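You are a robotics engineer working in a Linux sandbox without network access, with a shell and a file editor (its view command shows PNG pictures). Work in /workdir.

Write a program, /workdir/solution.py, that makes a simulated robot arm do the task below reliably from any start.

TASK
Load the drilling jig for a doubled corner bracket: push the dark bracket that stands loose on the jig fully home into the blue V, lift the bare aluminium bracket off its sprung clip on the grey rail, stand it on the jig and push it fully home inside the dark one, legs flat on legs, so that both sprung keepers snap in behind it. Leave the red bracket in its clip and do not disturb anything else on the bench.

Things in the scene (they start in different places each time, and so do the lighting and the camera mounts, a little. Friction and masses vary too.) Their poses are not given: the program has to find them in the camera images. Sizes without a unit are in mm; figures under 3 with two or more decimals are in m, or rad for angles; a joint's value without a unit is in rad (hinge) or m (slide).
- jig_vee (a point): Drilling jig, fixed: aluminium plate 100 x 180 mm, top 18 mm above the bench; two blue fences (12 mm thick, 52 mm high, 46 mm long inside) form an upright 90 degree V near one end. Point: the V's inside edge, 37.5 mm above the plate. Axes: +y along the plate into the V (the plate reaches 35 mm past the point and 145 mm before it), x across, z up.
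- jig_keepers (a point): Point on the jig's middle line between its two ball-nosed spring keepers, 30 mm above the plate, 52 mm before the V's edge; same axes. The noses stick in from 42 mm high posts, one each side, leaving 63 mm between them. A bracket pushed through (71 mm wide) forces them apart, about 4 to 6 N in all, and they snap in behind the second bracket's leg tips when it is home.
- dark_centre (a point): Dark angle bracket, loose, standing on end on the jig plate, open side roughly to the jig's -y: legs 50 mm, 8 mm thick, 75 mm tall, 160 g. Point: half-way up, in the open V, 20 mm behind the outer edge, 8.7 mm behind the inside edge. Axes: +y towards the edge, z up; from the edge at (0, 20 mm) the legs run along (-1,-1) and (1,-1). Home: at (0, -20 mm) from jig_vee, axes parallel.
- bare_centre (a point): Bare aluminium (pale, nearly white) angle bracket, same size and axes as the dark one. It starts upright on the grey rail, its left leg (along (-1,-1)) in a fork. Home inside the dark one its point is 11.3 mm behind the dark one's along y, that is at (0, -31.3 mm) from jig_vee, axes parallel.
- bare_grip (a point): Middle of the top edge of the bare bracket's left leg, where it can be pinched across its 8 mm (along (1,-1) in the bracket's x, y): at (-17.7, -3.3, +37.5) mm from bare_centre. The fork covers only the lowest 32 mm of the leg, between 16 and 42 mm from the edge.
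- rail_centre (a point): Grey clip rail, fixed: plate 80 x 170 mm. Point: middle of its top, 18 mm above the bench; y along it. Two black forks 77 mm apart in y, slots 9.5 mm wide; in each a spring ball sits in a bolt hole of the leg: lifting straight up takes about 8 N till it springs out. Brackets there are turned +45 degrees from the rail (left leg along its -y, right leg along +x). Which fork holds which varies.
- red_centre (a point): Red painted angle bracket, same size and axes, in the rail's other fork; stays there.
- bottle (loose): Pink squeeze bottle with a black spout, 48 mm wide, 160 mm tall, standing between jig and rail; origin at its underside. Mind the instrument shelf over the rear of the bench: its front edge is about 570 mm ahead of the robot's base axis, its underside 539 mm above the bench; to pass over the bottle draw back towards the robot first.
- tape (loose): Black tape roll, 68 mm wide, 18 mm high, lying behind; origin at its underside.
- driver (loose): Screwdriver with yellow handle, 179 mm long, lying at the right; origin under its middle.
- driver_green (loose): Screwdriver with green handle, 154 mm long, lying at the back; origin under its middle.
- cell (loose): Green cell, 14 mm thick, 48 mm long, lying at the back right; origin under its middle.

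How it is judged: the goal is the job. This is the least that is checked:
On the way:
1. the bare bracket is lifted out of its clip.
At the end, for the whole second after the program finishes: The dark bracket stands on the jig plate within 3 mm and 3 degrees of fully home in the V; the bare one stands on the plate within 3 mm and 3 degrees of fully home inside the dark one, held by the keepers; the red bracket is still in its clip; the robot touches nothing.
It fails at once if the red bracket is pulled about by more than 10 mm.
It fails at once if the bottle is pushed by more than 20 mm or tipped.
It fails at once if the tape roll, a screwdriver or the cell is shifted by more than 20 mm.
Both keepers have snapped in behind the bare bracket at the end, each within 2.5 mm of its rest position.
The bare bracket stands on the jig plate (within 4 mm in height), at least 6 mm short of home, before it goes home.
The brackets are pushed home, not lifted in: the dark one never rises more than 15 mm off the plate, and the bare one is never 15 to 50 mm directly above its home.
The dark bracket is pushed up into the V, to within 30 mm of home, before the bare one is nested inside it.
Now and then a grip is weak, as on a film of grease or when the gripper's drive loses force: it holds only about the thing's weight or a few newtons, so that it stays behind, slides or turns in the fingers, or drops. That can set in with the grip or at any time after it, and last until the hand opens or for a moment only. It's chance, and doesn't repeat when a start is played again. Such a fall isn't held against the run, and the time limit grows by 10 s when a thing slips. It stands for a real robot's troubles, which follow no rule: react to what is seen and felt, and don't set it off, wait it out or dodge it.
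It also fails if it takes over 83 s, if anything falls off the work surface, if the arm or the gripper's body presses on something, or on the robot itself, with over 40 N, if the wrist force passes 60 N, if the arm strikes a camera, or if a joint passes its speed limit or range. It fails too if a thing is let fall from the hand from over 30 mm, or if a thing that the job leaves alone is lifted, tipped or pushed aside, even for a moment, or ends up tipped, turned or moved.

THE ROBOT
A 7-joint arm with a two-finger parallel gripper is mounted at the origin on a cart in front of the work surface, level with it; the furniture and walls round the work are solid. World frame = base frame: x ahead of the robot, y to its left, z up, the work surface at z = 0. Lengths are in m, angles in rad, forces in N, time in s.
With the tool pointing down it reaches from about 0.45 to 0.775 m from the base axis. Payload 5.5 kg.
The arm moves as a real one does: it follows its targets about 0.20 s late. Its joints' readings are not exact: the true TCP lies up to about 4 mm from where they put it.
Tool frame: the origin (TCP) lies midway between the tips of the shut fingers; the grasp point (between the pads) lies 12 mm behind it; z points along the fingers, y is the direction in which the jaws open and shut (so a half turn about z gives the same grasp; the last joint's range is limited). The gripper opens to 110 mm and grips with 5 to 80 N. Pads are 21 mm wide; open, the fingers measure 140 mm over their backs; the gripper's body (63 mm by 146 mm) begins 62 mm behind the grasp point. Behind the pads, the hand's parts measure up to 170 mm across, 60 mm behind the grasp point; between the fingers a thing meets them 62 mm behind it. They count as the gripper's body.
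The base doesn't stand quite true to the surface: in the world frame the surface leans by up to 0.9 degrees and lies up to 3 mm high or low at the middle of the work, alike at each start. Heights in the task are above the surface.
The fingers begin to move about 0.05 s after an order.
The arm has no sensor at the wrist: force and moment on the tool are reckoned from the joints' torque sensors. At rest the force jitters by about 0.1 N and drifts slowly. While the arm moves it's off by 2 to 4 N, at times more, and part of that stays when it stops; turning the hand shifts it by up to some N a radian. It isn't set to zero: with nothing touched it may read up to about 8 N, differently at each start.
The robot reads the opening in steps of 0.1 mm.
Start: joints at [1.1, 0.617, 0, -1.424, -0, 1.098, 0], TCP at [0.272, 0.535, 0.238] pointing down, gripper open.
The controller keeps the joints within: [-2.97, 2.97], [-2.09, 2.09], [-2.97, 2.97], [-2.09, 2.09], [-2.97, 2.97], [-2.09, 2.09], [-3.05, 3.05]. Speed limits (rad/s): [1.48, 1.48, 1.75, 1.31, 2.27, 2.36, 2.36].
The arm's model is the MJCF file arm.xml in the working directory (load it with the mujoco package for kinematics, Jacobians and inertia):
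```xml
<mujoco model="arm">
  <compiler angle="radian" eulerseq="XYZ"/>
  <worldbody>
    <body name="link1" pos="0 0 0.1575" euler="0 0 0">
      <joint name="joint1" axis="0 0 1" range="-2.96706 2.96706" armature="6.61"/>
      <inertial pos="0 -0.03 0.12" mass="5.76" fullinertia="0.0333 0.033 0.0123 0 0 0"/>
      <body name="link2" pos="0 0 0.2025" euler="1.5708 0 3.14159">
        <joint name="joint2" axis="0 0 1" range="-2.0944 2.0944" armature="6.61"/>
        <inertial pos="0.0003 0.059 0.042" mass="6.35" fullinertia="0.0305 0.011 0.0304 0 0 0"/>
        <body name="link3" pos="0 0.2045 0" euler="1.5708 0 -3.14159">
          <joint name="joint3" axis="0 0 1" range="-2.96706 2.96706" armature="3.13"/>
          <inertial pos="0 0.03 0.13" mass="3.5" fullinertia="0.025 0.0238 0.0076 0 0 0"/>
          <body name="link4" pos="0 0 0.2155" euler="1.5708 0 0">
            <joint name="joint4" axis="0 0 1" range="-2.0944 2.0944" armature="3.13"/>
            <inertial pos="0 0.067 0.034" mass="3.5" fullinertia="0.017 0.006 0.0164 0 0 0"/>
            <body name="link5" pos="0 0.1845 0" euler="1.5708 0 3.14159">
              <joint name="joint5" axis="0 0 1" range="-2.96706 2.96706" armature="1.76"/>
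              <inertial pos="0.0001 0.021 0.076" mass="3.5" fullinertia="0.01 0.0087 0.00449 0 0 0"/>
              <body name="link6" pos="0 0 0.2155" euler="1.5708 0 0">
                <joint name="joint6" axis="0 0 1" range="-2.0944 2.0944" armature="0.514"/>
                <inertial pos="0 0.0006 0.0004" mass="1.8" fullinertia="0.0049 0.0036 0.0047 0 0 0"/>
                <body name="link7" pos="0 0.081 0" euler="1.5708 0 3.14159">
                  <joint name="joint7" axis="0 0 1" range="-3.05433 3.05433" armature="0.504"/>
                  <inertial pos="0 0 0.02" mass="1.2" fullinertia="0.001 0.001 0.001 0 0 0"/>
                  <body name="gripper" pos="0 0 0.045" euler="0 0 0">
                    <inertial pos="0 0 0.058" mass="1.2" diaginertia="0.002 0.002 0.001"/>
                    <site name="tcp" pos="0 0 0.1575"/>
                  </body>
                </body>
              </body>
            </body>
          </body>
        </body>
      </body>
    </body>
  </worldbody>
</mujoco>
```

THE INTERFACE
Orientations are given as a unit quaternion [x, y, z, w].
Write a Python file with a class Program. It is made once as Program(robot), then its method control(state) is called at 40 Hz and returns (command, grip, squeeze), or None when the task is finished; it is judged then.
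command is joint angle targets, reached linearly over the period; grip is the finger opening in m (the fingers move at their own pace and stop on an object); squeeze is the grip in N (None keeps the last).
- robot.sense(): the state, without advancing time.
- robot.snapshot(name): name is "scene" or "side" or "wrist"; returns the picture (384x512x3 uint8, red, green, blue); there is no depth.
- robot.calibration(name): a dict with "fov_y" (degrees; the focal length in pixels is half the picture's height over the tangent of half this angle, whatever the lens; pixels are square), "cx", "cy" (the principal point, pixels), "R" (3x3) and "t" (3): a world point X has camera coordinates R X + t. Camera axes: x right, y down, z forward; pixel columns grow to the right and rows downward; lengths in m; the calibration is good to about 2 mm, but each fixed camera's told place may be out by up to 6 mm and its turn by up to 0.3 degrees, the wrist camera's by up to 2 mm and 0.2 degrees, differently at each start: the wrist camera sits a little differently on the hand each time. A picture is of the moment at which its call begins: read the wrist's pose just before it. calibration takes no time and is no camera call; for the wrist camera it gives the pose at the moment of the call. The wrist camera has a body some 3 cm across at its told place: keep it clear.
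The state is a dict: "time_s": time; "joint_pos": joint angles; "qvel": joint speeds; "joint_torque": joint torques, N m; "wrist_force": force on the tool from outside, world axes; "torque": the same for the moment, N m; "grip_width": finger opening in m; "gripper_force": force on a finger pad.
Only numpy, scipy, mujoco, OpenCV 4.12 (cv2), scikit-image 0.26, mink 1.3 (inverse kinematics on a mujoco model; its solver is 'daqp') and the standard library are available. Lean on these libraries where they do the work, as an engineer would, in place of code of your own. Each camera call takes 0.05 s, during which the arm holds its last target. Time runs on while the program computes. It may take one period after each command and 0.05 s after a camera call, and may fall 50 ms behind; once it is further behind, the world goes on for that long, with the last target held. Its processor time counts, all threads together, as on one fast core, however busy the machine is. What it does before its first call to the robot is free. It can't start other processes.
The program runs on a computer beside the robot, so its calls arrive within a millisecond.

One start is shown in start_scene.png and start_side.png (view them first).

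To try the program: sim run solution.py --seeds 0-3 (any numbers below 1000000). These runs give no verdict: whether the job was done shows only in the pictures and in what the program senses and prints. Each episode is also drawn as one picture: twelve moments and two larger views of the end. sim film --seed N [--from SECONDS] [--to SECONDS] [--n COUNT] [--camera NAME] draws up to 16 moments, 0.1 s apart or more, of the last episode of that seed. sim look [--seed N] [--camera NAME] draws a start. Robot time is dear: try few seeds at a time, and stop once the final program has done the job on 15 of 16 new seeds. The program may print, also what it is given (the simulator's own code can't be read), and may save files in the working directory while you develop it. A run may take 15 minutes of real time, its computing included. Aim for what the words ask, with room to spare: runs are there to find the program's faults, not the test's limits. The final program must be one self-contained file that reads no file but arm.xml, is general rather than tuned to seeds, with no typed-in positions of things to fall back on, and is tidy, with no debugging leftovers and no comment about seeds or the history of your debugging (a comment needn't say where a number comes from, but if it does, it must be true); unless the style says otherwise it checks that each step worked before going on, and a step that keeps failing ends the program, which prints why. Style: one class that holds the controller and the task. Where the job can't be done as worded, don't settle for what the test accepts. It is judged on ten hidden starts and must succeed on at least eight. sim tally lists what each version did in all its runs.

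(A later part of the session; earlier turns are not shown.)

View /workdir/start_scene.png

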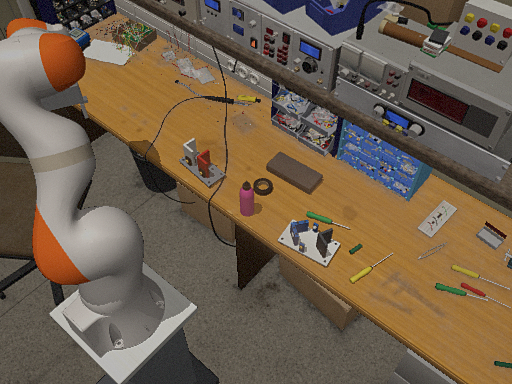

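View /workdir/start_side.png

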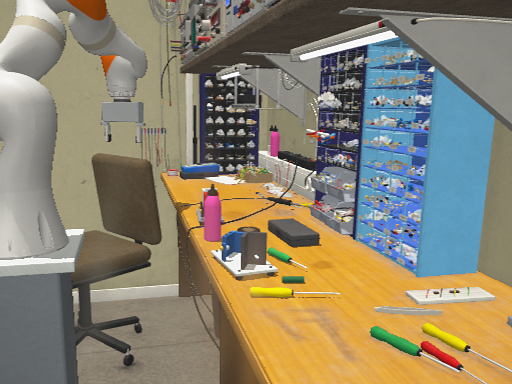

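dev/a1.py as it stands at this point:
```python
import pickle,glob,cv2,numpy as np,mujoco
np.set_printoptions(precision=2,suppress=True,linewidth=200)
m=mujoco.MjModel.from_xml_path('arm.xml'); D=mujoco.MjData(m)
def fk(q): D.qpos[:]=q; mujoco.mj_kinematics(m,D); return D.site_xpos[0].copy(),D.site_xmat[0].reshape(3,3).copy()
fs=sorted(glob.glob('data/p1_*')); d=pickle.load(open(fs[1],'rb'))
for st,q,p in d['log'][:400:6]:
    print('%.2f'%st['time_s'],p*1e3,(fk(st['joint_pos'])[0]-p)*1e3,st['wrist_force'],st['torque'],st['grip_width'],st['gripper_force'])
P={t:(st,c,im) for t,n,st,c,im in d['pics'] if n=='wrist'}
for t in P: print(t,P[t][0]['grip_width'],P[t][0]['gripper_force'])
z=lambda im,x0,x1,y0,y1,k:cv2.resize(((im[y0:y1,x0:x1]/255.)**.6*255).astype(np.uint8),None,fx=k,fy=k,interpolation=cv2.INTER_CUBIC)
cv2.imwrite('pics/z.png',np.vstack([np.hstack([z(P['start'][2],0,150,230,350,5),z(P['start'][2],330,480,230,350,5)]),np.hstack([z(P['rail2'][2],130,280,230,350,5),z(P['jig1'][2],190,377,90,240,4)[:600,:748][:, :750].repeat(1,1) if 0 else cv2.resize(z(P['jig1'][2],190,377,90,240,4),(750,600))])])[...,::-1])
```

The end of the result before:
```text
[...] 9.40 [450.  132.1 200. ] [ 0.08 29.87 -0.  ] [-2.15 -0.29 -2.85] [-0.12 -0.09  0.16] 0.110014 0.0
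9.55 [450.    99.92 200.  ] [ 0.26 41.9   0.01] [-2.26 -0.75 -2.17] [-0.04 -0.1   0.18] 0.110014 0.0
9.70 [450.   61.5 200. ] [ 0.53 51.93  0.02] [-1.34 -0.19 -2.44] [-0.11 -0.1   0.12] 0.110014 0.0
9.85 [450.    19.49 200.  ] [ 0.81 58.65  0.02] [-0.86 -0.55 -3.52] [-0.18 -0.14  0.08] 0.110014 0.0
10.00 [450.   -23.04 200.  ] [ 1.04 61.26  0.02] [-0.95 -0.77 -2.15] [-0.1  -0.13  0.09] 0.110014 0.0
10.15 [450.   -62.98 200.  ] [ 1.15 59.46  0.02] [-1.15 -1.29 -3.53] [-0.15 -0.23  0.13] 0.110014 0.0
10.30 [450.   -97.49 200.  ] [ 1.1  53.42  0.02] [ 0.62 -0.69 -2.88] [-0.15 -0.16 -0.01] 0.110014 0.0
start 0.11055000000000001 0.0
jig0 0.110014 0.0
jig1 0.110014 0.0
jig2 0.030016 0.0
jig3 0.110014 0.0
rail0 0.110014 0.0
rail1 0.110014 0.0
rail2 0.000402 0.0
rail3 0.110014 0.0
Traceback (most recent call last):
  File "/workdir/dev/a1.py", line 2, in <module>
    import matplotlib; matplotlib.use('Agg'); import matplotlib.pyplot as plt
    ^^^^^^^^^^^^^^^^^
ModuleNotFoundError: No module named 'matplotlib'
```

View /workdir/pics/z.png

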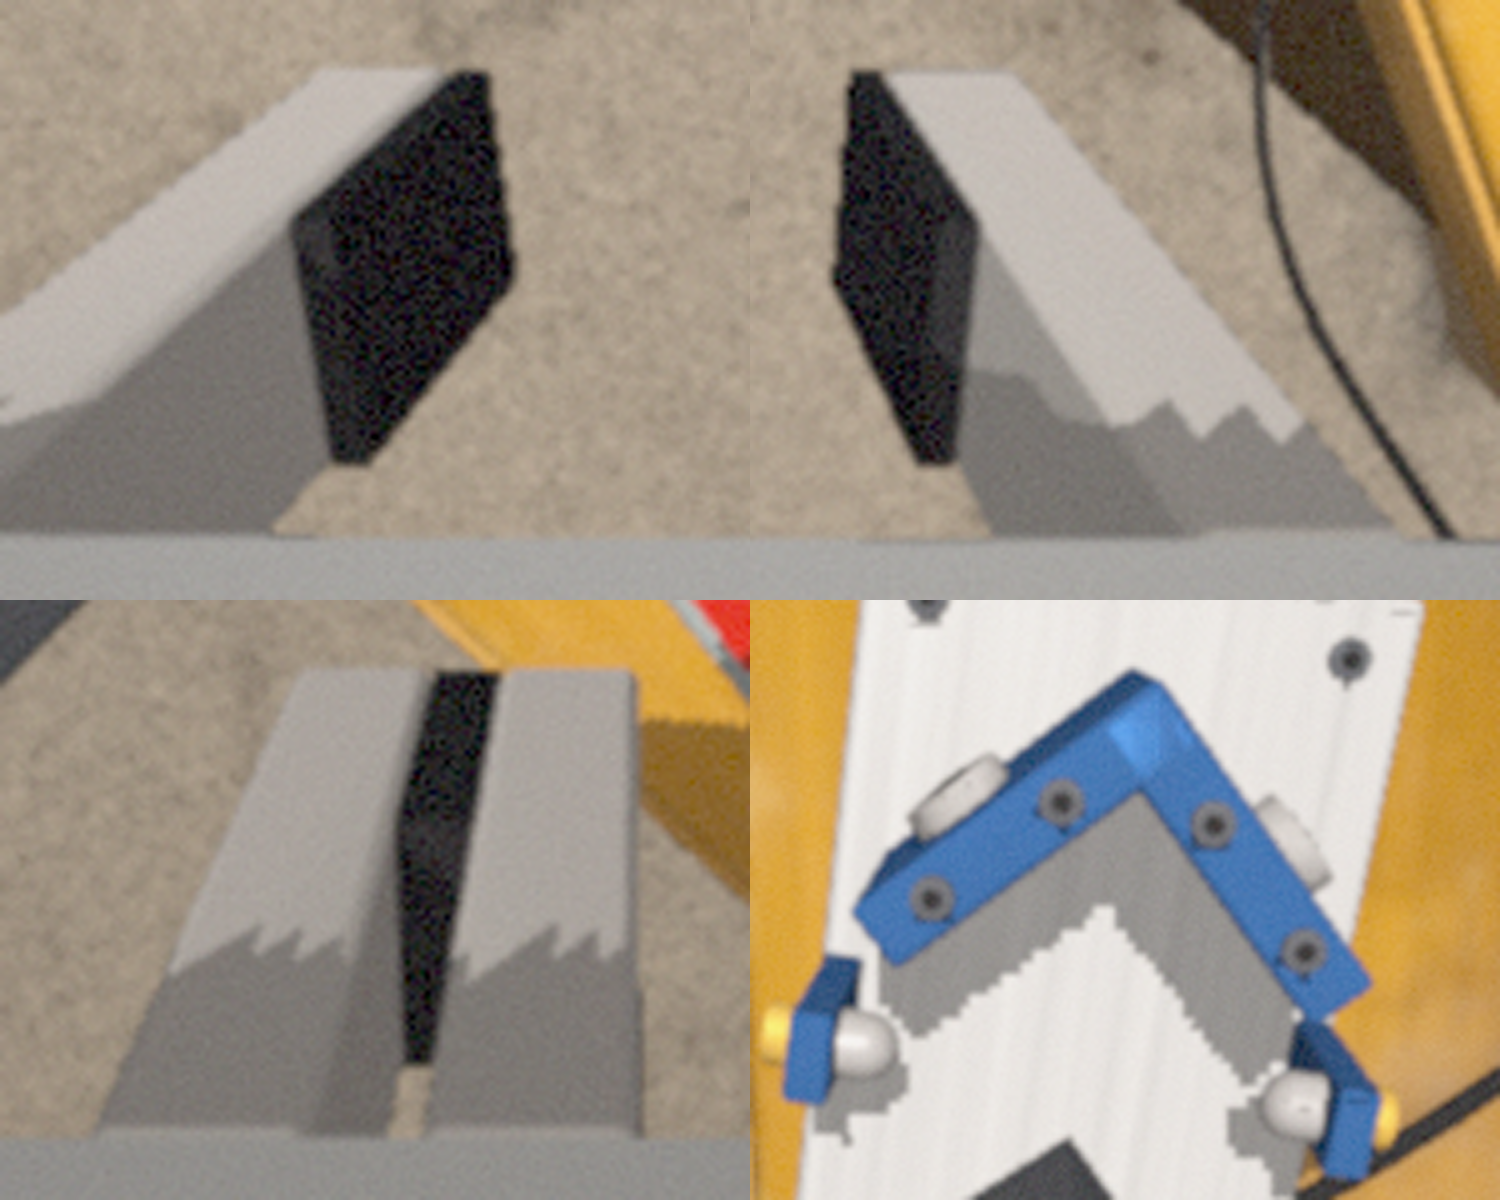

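```bash
cd /workdir; cat > dev/vis.py <<'E'
import cv2, numpy as np
from scipy.optimize import least_squares
from scipy.spatial.transform import Rotation
MM=1e-3
def pose(p=(0,0,0), yaw=0.0, R=None):
    T=np.eye(4); T[:3,:3]=Rotation.from_rotvec([0,0,yaw]).as_matrix() if R is None else R; T[:3,3]=p; return T
def apply(T,X): return np.asarray(X)@T[:3,:3].T+T[:3,3]
def heading(T): return np.arctan2(T[1,0],T[0,0])
def solid(outline,z0,z1,rects,T=np.eye(4),step=3.0):
    lo=np.array([[*c,z0] for c in outline],float); hi=lo+[0,0,z1-z0]
    P=[];D=[]
    for a,b in [*zip(lo,np.roll(lo,1,0)),*zip(hi,np.roll(hi,1,0)),*zip(lo,hi)]:
        L=np.linalg.norm(b-a); n=int(L/step)
        P+=[a+(b-a)*(i+.5)/n for i in range(n)]; D+=[(b-a)/L]*n
    return dict(P=apply(T,np.array(P)*MM),D=np.array(D)@T[:3,:3].T,boxes=[(T,np.array([x0,y0,z0])*MM,np.array([x1,y1,z1])*MM) for x0,x1,y0,y1 in rects])
def block(x0,x1,y0,y1,z0,z1,T=np.eye(4),step=3.):
    return solid([(x0,y0),(x1,y0),(x1,y1),(x0,y1)],z0,z1,[(x0,x1,y0,y1)],T,step)
def angle(a,b,c,h,step=3.):
    return solid([(a,a),(c,a),(c,b),(b,b),(b,c),(a,c)],0,h,[(a,c,a,b),(a,b,a,c)],step=step)
def join(*s): return dict(P=np.vstack([x['P'] for x in s]),D=np.vstack([x['D'] for x in s]),boxes=sum((x['boxes'] for x in s),[]))
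def placed(s,T): return [(T@B,lo,hi) for B,lo,hi in s['boxes']]
AX=pose(yaw=0.75*np.pi)
BRACKET=angle(0,8,50,75,2.5)
pl=block(-50,50,-145,35,-8,0,AX,5); k=pl['P'][:,2]>-1e-6; pl['P']=pl['P'][k]; pl['D']=pl['D'][k]
JIG=join(angle(-12,0,46,52),pl)
def hand(w,PL=24,PT=3):
    h=w/MM/2
    pads=join(block(-10.5,10.5,h,h+PT,-PL,0,step=1.5),block(-10.5,10.5,-h-PT,-h,-PL,0,step=1.5))
    rest=join(block(-10.5,10.5,h+PT,h+15,-74,0,step=20),block(-10.5,10.5,-h-15,-h-PT,-74,0,step=20),block(-32,32,-73,73,-130,-74,step=50))
    return pads,rest
def project(v,X):
    Y=apply(v['E'],X); return v['f']*Y[...,:2]/Y[...,2:]+v['c']
def visible(v,X,boxes):
    eye=np.linalg.inv(v['E'])[:3,3]; uv=project(v,X)
    ok=(uv>4).all(1)&(uv<[507,379]).all(1)
    for T,lo,hi in boxes:
        Ti=np.linalg.inv(T); o=apply(Ti,eye); d=apply(Ti,X)-o+1e-12
        a=(lo+1e-4-o)/d; b=(hi-1e-4-o)/d
        near=np.minimum(a,b).max(1); far=np.maximum(a,b).min(1)
        ok&=~((near<far)&(near<1)&(far>0))
    return ok
def outline(v,s,T,others):
    X=apply(T,s['P']); k=visible(v,X,placed(s,T)+v['hand']+others)
    uv=project(v,X[k]); t=project(v,X[k]+s['D'][k]@T[:3,:3].T*MM)-uv
    L=np.linalg.norm(t,axis=1); g=L>.35*v['f']*MM/apply(v['E'],X[k])[:,2]
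    return s['P'][k][g],uv[g],(t[:,::-1]*[1,-1]/L[:,None])[g]
def edge_maps(im):
    L=cv2.GaussianBlur(np.log(im.astype(np.float32)+30),(0,0),.9)
    gx=cv2.Sobel(L,cv2.CV_32F,1,0,scale=1/8); gy=cv2.Sobel(L,cv2.CV_32F,0,1,scale=1/8)
    one=np.ones((1,3),np.float32)/3
    xx,xy,yy=(cv2.transform(a,one) for a in (gx*gx,gx*gy,gy*gy))
    e=[np.sqrt(np.abs(float(np.cos(a)**2)*xx+float(np.sin(2*a))*xy+float(np.sin(a)**2)*yy)) for a in np.arange(12)*np.pi/12]
    return np.array([cv2.GaussianBlur(np.clip((e[i]-1.5*e[i-6])/.04,0,1),(0,0),1.) for i in range(12)])
def search(v,s,T0,reach,turn,others=[],step=1.5*MM,dyaw=3.,keep=3):
    if 'maps' not in v: v['maps']=edge_maps(v['im'])
    g=np.arange(-reach,reach+1e-9,step); S=np.stack(np.meshgrid(g,g,[0]),-1).reshape(-1,3)
    out=[]
    for a in np.radians(np.arange(-turn,turn+1e-9,dyaw)):
        T=T0.copy(); c=apply(T0,s['P'].mean(0)); T=pose(c,a)@pose(-c)@T0
        P,uv,n=outline(v,s,T,others)
        if len(P)<20: continue
        P,n=P[::2],n[::2]
        b=np.round(np.arctan2(n[:,1],n[:,0])*12/np.pi).astype(int)%12
        Y=apply(v['E']@T,P).astype(np.float32); dY=(S@v['E'][:3,:3].T).astype(np.float32)
        k=np.float32(v['f'])/(Y[:,2]+dY[:,2:])
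        u=np.clip((Y[:,0]+dY[:,:1])*k+np.float32(v['c'][0]+.5),0,511).astype(int); w=np.clip((Y[:,1]+dY[:,1:2])*k+np.float32(v['c'][1]+.5),0,383).astype(int)
        sc=v['maps'][b,w,u].mean(1); i=sc.argmax(); out.append((sc[i],pose(S[i])@T))
    out.sort(key=lambda a:-a[0]); return out[:keep]
def edges(v,uv,n,r):
    s=np.arange(-r-1,r+1.01,.5); t=n[:,::-1]*[1,-1]
    prof=0
    for o in (-1,0,1):
        G=((uv+o*t)[:,None]+s[None,:,None]*n[:,None]).astype(np.float32)
        prof=prof+cv2.remap(v['imf'],G[...,0],G[...,1],cv2.INTER_LINEAR,borderMode=cv2.BORDER_REPLICATE)/3
    d=np.linalg.norm(prof[:,2:]-prof[:,:-2],axis=2); s=s[1:-1]
    l,m,h=d[:,:-2],d[:,1:-1],d[:,2:]; s=s[1:-1]
    val=np.where((m>=l)&(m>h)&(m>9),np.sqrt(m)*np.exp(-(s/r)**2),0); i=val.argmax(1); j=np.arange(len(i))
    l,m,h=l[j,i],m[j,i],h[j,i]
    return s[i]+.25*(l-h)/np.minimum(l-2*m+h,-1e-6),np.where(val[j,i]>0,np.minimum(m/30,1),0)
def refine(vs,s,T0,others=[],sig=(20,20,3,.6,.6,20),radii=(4,3,2,2)):
    sig=np.array(sig)*np.r_[[MM]*3,[np.pi/180]*3]; c=apply(T0,s['P'].mean(0))
    def at(x): x=x*sig; return pose(c+x[:3],R=Rotation.from_rotvec(x[3:]).as_matrix())@pose(-c)@T0
    x=np.zeros(6)
    for r in radii:
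        M=[]
        for v in vs:
            P,uv,n=outline(v,s,at(x),others)
            if len(P)==0: continue
            d,w=edges(v,uv,n,r); M.append((v,P,n,(uv*n).sum(1)+d,w))
        def res(x):
            T=at(x); return np.concatenate([((project(v,apply(T,P))*n).sum(1)-d)*w for v,P,n,d,w in M]+[x*.5])
        x=least_squares(res,x,loss='cauchy',f_scale=r/4,max_nfev=6).x
    e=res(x)[:-6]; w=np.concatenate([m[4] for m in M])
    return at(x),float(np.mean((w>0)&(abs(e)<.8*w)))
def draw(v,items,k=2):
    im=cv2.resize(v['im'][...,::-1],None,fx=k,fy=k,interpolation=cv2.INTER_CUBIC)
    for s,T,o in items:
        for u in outline(v,s,T,o)[1]: cv2.circle(im,tuple(np.round(((u+.5)*k-.5)*16).astype(int).tolist()),12,(0,255,0),-1,cv2.LINE_AA,4)
    return im
E
cat > dev/a2.py <<'E'
import sys; sys.path.insert(0,'dev')
from vis import *
import pickle,glob,mujoco,time
np.set_printoptions(precision=2,suppress=True,linewidth=200)
m=mujoco.MjModel.from_xml_path('arm.xml'); D=mujoco.MjData(m)
def fk(q): D.qpos[:]=q; mujoco.mj_kinematics(m,D); return pose(D.site_xpos[0],R=D.site_xmat[0].reshape(3,3))
def view(st,c,im,off=np.zeros(3)):
    H=fk(st['joint_pos']); E=pose(c['t'],R=c['R'])@pose(H[:3,:3]@off)
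    p,r=hand(st['grip_width'])
    return dict(im=im,imf=im.astype(np.float32),E=E,H=H,f=192/np.tan(np.radians(c['fov_y'])/2),c=np.array([c['cx'],c['cy']])+PO,hand=placed(p,H)+placed(r,H),w=st['grip_width'])
PO=float(sys.argv[1]) if len(sys.argv)>1 else 0
def eye(v,PL=24,PT=3):
    p,r=hand(v['w'],PL,PT); u=dict(v,E=v['E']@v['H'],hand=[])
    T,q=refine([u],join(p,dict(r,P=r['P'][:0],D=r['D'][:0])),np.eye(4),sig=(3,3,3,.01,.01,.2),radii=(6,4,3,2,2))
    return T,q
if __name__=='__main__':
  ims=[]
  for fi,f in enumerate(sorted(glob.glob('data/p1_*'))):
    d=pickle.load(open(f,'rb')); P={t:(st,c,im) for t,n,st,c,im in d['pics'] if n=='wrist'}
    for PL in (22,23,24,25,26): print(PL,[ '%.2f'%eye(view(*P['start']),PL,PT)[1] for PT in (2,2.5,3,3.5,4)],eye(view(*P['start']),PL)[0][:3,3]/MM)
    for t in P: T,q=eye(view(*P[t])); print(t,T[:3,3]/MM,np.degrees(heading(T)),q)
    off=eye(view(*P['start']))[0][:3,3]
    blue=[[.535,-.227],[.546,.22]][fi]; red=[[.548,.345],[.545,-.155]][fi]
    show=lambda T:(T[:3,3]/MM,Rotation.from_matrix(T[:3,:3]).as_euler('xyz',degrees=True))
    for t in P:
        v=view(*P[t],off); t0=time.time()
        if t[:3]=='jig':
            c=search(v,JIG,pose([blue[0],blue[1]+.015,.018],-.75*np.pi),.025,24); J,q=refine([v],JIG,c[0][1]); print(t,'jig',c[0][0],*show(J),q,time.time()-t0)
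            c=search(v,BRACKET,J@pose([.06,.06,0]),.03,30,placed(JIG,J)); B,q=refine([v],BRACKET,c[0][1],placed(JIG,J)); print('   dark',c[0][0],*show(B),q,show(np.linalg.inv(J)@B))
            ims.append(draw(v,[(JIG,J,placed(BRACKET,B)),(BRACKET,B,placed(JIG,J)),(hand(v['w'])[0],v['H'],[])]))
        if t[:3]=='rai':
            c=search(v,BRACKET,pose([red[0]-.015,red[1]+.015,.018],-.5*np.pi),.025,24); J,q=refine([v],BRACKET,c[0][1]); print(t,'red',c[0][0],*show(J),q,time.time()-t0)
            c=search(v,BRACKET,J@pose([.077,0,0]),.005,3,placed(BRACKET,J)); B,q=refine([v],BRACKET,c[0][1],placed(BRACKET,J)); print('   bare',c[0][0],*show(B),q,show(np.linalg.inv(J)@B))
            ims.append(draw(v,[(BRACKET,J,placed(BRACKET,B)),(BRACKET,B,placed(BRACKET,J))]))
  cv2.imwrite('pics/z.png',np.vstack([np.hstack([ims[i] for i in r]) for r in ([2,6],[9,14])]))
E
python dev/a2.py
```

View /workdir/pics/z.png

```text
22 ['0.50', '0.55', '0.56', '0.43', '0.38'] [ 0.69  1.58 -0.2 ]
23 ['0.54', '0.53', '0.55', '0.44', '0.47'] [ 0.68  1.58 -0.22]
24 ['0.53', '0.54', '0.57', '0.51', '0.52'] [ 0.69  1.57 -0.27]
25 ['0.53', '0.54', '0.56', '0.54', '0.49'] [ 0.7   1.56 -0.44]
26 ['0.53', '0.56', '0.67', '0.54', '0.44'] [ 0.69  1.59 -0.39]
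start [ 0.69  1.57 -0.27] -0.12319658384944672 0.5714285714285714
rail0 [ 0.67  1.58 -0.14] -0.15550165884999362 0.5714285714285714
rail1 [ 0.67  1.57 -0.23] -0.12844022560232984 0.5571428571428572
rail2 [ 0.16 -1.4  -1.11] 0.018887321901094933 0.3473684210526316
rail3 [ 0.67  1.6  -0.23] -0.1702920089880266 0.55
jig0 [ 0.65  1.6  -0.28] -0.1361707487254588 0.5571428571428572
jig1 [ 0.63  1.6  -0.3 ] -0.1987355674330353 0.55
jig2 [1.52 1.76 1.  ] 0.0549718051165206 0.7086614173228346
jig3 [ 0.67  1.53 -0.29] -0.09172714139316727 0.5642857142857143
rail0 red 0.839368 [520.92 344.52  22.69] [  0.41   0.05 -91.76] 0.9166666666666666 0.05781078338623047
   bare 0.48625177 [520.56 266.81  22.28] [  2.27  -0.09 -88.58] 0.38571428571428573 (array([77.68,  2.02, -0.34]), array([ 1.86, -0.12,  3.18]))
rail1 red 0.83299625 [520.83 344.75  23.43] [  0.31   0.09 -91.71] 0.95 0.04892396926879883
   bare 0.6541739 [518.32 267.95  23.31] [  0.27   0.08 -91.78] 0.875 (array([76.84, -0.21,  0.  ]), array([-0.04, -0.01, -0.07]))
rail2 red 0.63294494 [520.81 345.04  23.7 ] [  0.02   0.2  -91.89] 0.8787878787878788 0.04812788963317871
   bare 0.68690926 [518.5  268.38  24.04] [  0.16   0.2  -91.88] 0.7828571428571428 (array([76.69,  0.23,  0.62]), array([0.14, 0.  , 0.01]))
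rail3 red 0.8881525 [520.53 345.31  23.63] [ -0.01   0.51 -91.9 ] 0.946236559139785 0.046575307846069336
   bare 0.7232684 [518.18 268.47  25.01] [  0.12   0.18 -91.92] 0.8076923076923077 (array([76.86,  0.2 ,  2.06]), array([ 0.14, -0.33, -0.03]))
jig0 jig 0.8457638 [ 526.88 -211.86   17.98] [   0.37   -0.06 -126.37] 0.8644859813084113 0.05688142776489258
   dark 0.84676635 [ 535.14 -282.24   19.68] [   0.19    0.17 -133.41] 0.8176470588235294 (array([51.78, 48.39,  1.33]), array([-0.19,  0.19, -7.04]))
jig1 jig 0.80285 [ 526.73 -211.71   18.95] [   0.33   -0.02 -126.35] 0.9117647058823529 0.057247161865234375
   dark 0.735954 [ 534.98 -282.49   19.24] [   0.11    0.23 -133.1 ] 0.8496732026143791 (array([52.12, 48.6 , -0.01]), array([-0.22,  0.21, -6.74]))
jig2 jig 0.80345124 [ 526.56 -211.47   19.17] [   0.16    0.08 -126.36] 0.8497652582159625 0.0612788200378418
   dark 0.80360717 [ 534.91 -281.88   20.44] [   0.09    0.21 -133.19] 0.8095238095238095 (array([51.75, 48.47,  1.21]), array([-0.06,  0.11, -6.83]))
jig3 jig 0.877924 [ 526.75 -211.15   18.58] [   0.46    0.16 -126.37] 0.8761467889908257 0.0623784065246582
   dark 0.86192477 [ 535.15 -281.6    20.51] [   0.09    0.28 -133.41] 0.9732142857142857 (array([51.73, 48.55,  1.68]), array([-0.34,  0.06, -7.04]))
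22 ['0.50', '0.61', '0.60', '0.48', '0.46'] [ 1.38 -0.1   0.32]
23 ['0.52', '0.59', '0.59', '0.49', '0.49'] [ 1.39 -0.1   0.29]
24 ['0.52', '0.61', '0.59', '0.54', '0.55'] [ 1.42 -0.15  0.17]
25 ['0.54', '0.61', '0.68', '0.61', '0.51'] [ 1.41 -0.15  0.04]
26 ['0.58', '0.67', '0.75', '0.62', '0.49'] [ 1.39 -0.07  0.26]
start [ 1.42 -0.15  0.17] 0.18469511691057874 0.5902777777777778
jig0 [ 1.37 -0.13  0.32] 0.10179212182101216 0.5555555555555556
jig1 [ 1.4  -0.14  0.17] 0.11435330965826093 0.5347222222222222
jig2 [1.89 0.01 1.46] -0.3289089096711625 0.7394366197183099
jig3 [ 1.38 -0.1   0.24] 0.09539430464052231 0.5486111111111112
rail0 [ 1.39 -0.11  0.26] 0.06740094018812161 0.5694444444444444
rail1 [ 1.37 -0.11  0.2 ] 0.07847032543066468 0.5625
rail2 [ 5.82  0.99 10.15] 0.021626473451065453 0.4105263157894737
rail3 [ 1.41 -0.13  0.24] 0.0695800746789645 0.5625
jig0 jig 0.7974923 [543.22 228.87  20.51] [   0.07    0.33 -143.14] 0.9111111111111111 0.05318331718444824
   dark 0.8760339 [534.97 153.48  20.58] [   0.21    0.4  -145.9 ] 0.9668874172185431 (array([51.83, 55.37,  0.3 ]), array([ 0.15,  0.07, -2.76]))
jig1 jig 0.77193457 [542.91 228.92  20.89] [   0.09    0.53 -143.16] 0.868020304568528 0.05654001235961914
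   dark 0.7248394 [534.76 154.02  21.83] [   0.28    0.34 -145.95] 0.7832167832167832 (array([51.42, 55.06,  1.33]), array([ 0.22, -0.19, -2.79]))
jig2 jig 0.77430046 [542.85 229.01  20.66] [   0.02    0.42 -143.15] 0.8421052631578947 0.06200528144836426
   dark 0.83866966 [534.89 154.28  23.07] [   0.27    0.15 -145.72] 0.9166666666666666 (array([51.16, 55.03,  2.77]), array([ 0.27, -0.27, -2.57]))
jig3 jig 0.8552993 [542.94 228.75  20.53] [   0.09    0.36 -143.19] 0.8767123287671232 0.059549808502197266
   dark 0.9027749 [534.82 153.72  20.88] [   0.3     0.35 -145.91] 0.9696969696969697 (array([51.46, 55.21,  0.59]), array([ 0.23, -0.02, -2.72]))
rail0 red 0.8256726 [ 531.1  -152.71   19.39] [  0.55   0.03 -98.77] 0.907608695652174 0.05263543128967285
   bare 0.6196308 [ 519.63 -231.86   16.82] [   0.87   -1.34 -104.76] 0.7209302325581395 (array([79.98,  0.71, -2.54]), array([ 0.32, -1.43, -5.97]))
rail1 red 0.8420657 [ 530.88 -152.22   20.98] [  0.67  -0.01 -98.72] 0.88 0.05190396308898926
   bare 0.6207098 [ 527.48 -227.51   21.  ] [   0.7     0.01 -105.49] 0.38095238095238093 (array([74.94,  8.05, -0.09]), array([ 0.04, -0.06, -6.78]))
rail2 red 0.75305885 [ 529.89 -152.14   20.9 ] [ -0.48   0.01 -98.95] 0.926829268292683 0.046782493591308594
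   bare 0.6294488 [ 518.87 -227.81   21.97] [ -0.01  -0.05 -99.19] 0.8108108108108109 (array([76.47,  0.88,  1.09]), array([ 0.47, -0.06, -0.24]))
rail3 red 0.8887519 [ 531.3 -152.3   21.9] [  0.71   0.51 -98.89] 1.0 0.04954934120178223
   bare 0.7984118 [ 519.22 -228.37   22.58] [  0.69   0.04 -98.65] 0.9794520547945206 (array([77.01, -0.16,  1.37]), array([-0.02, -0.47,  0.25]))
```

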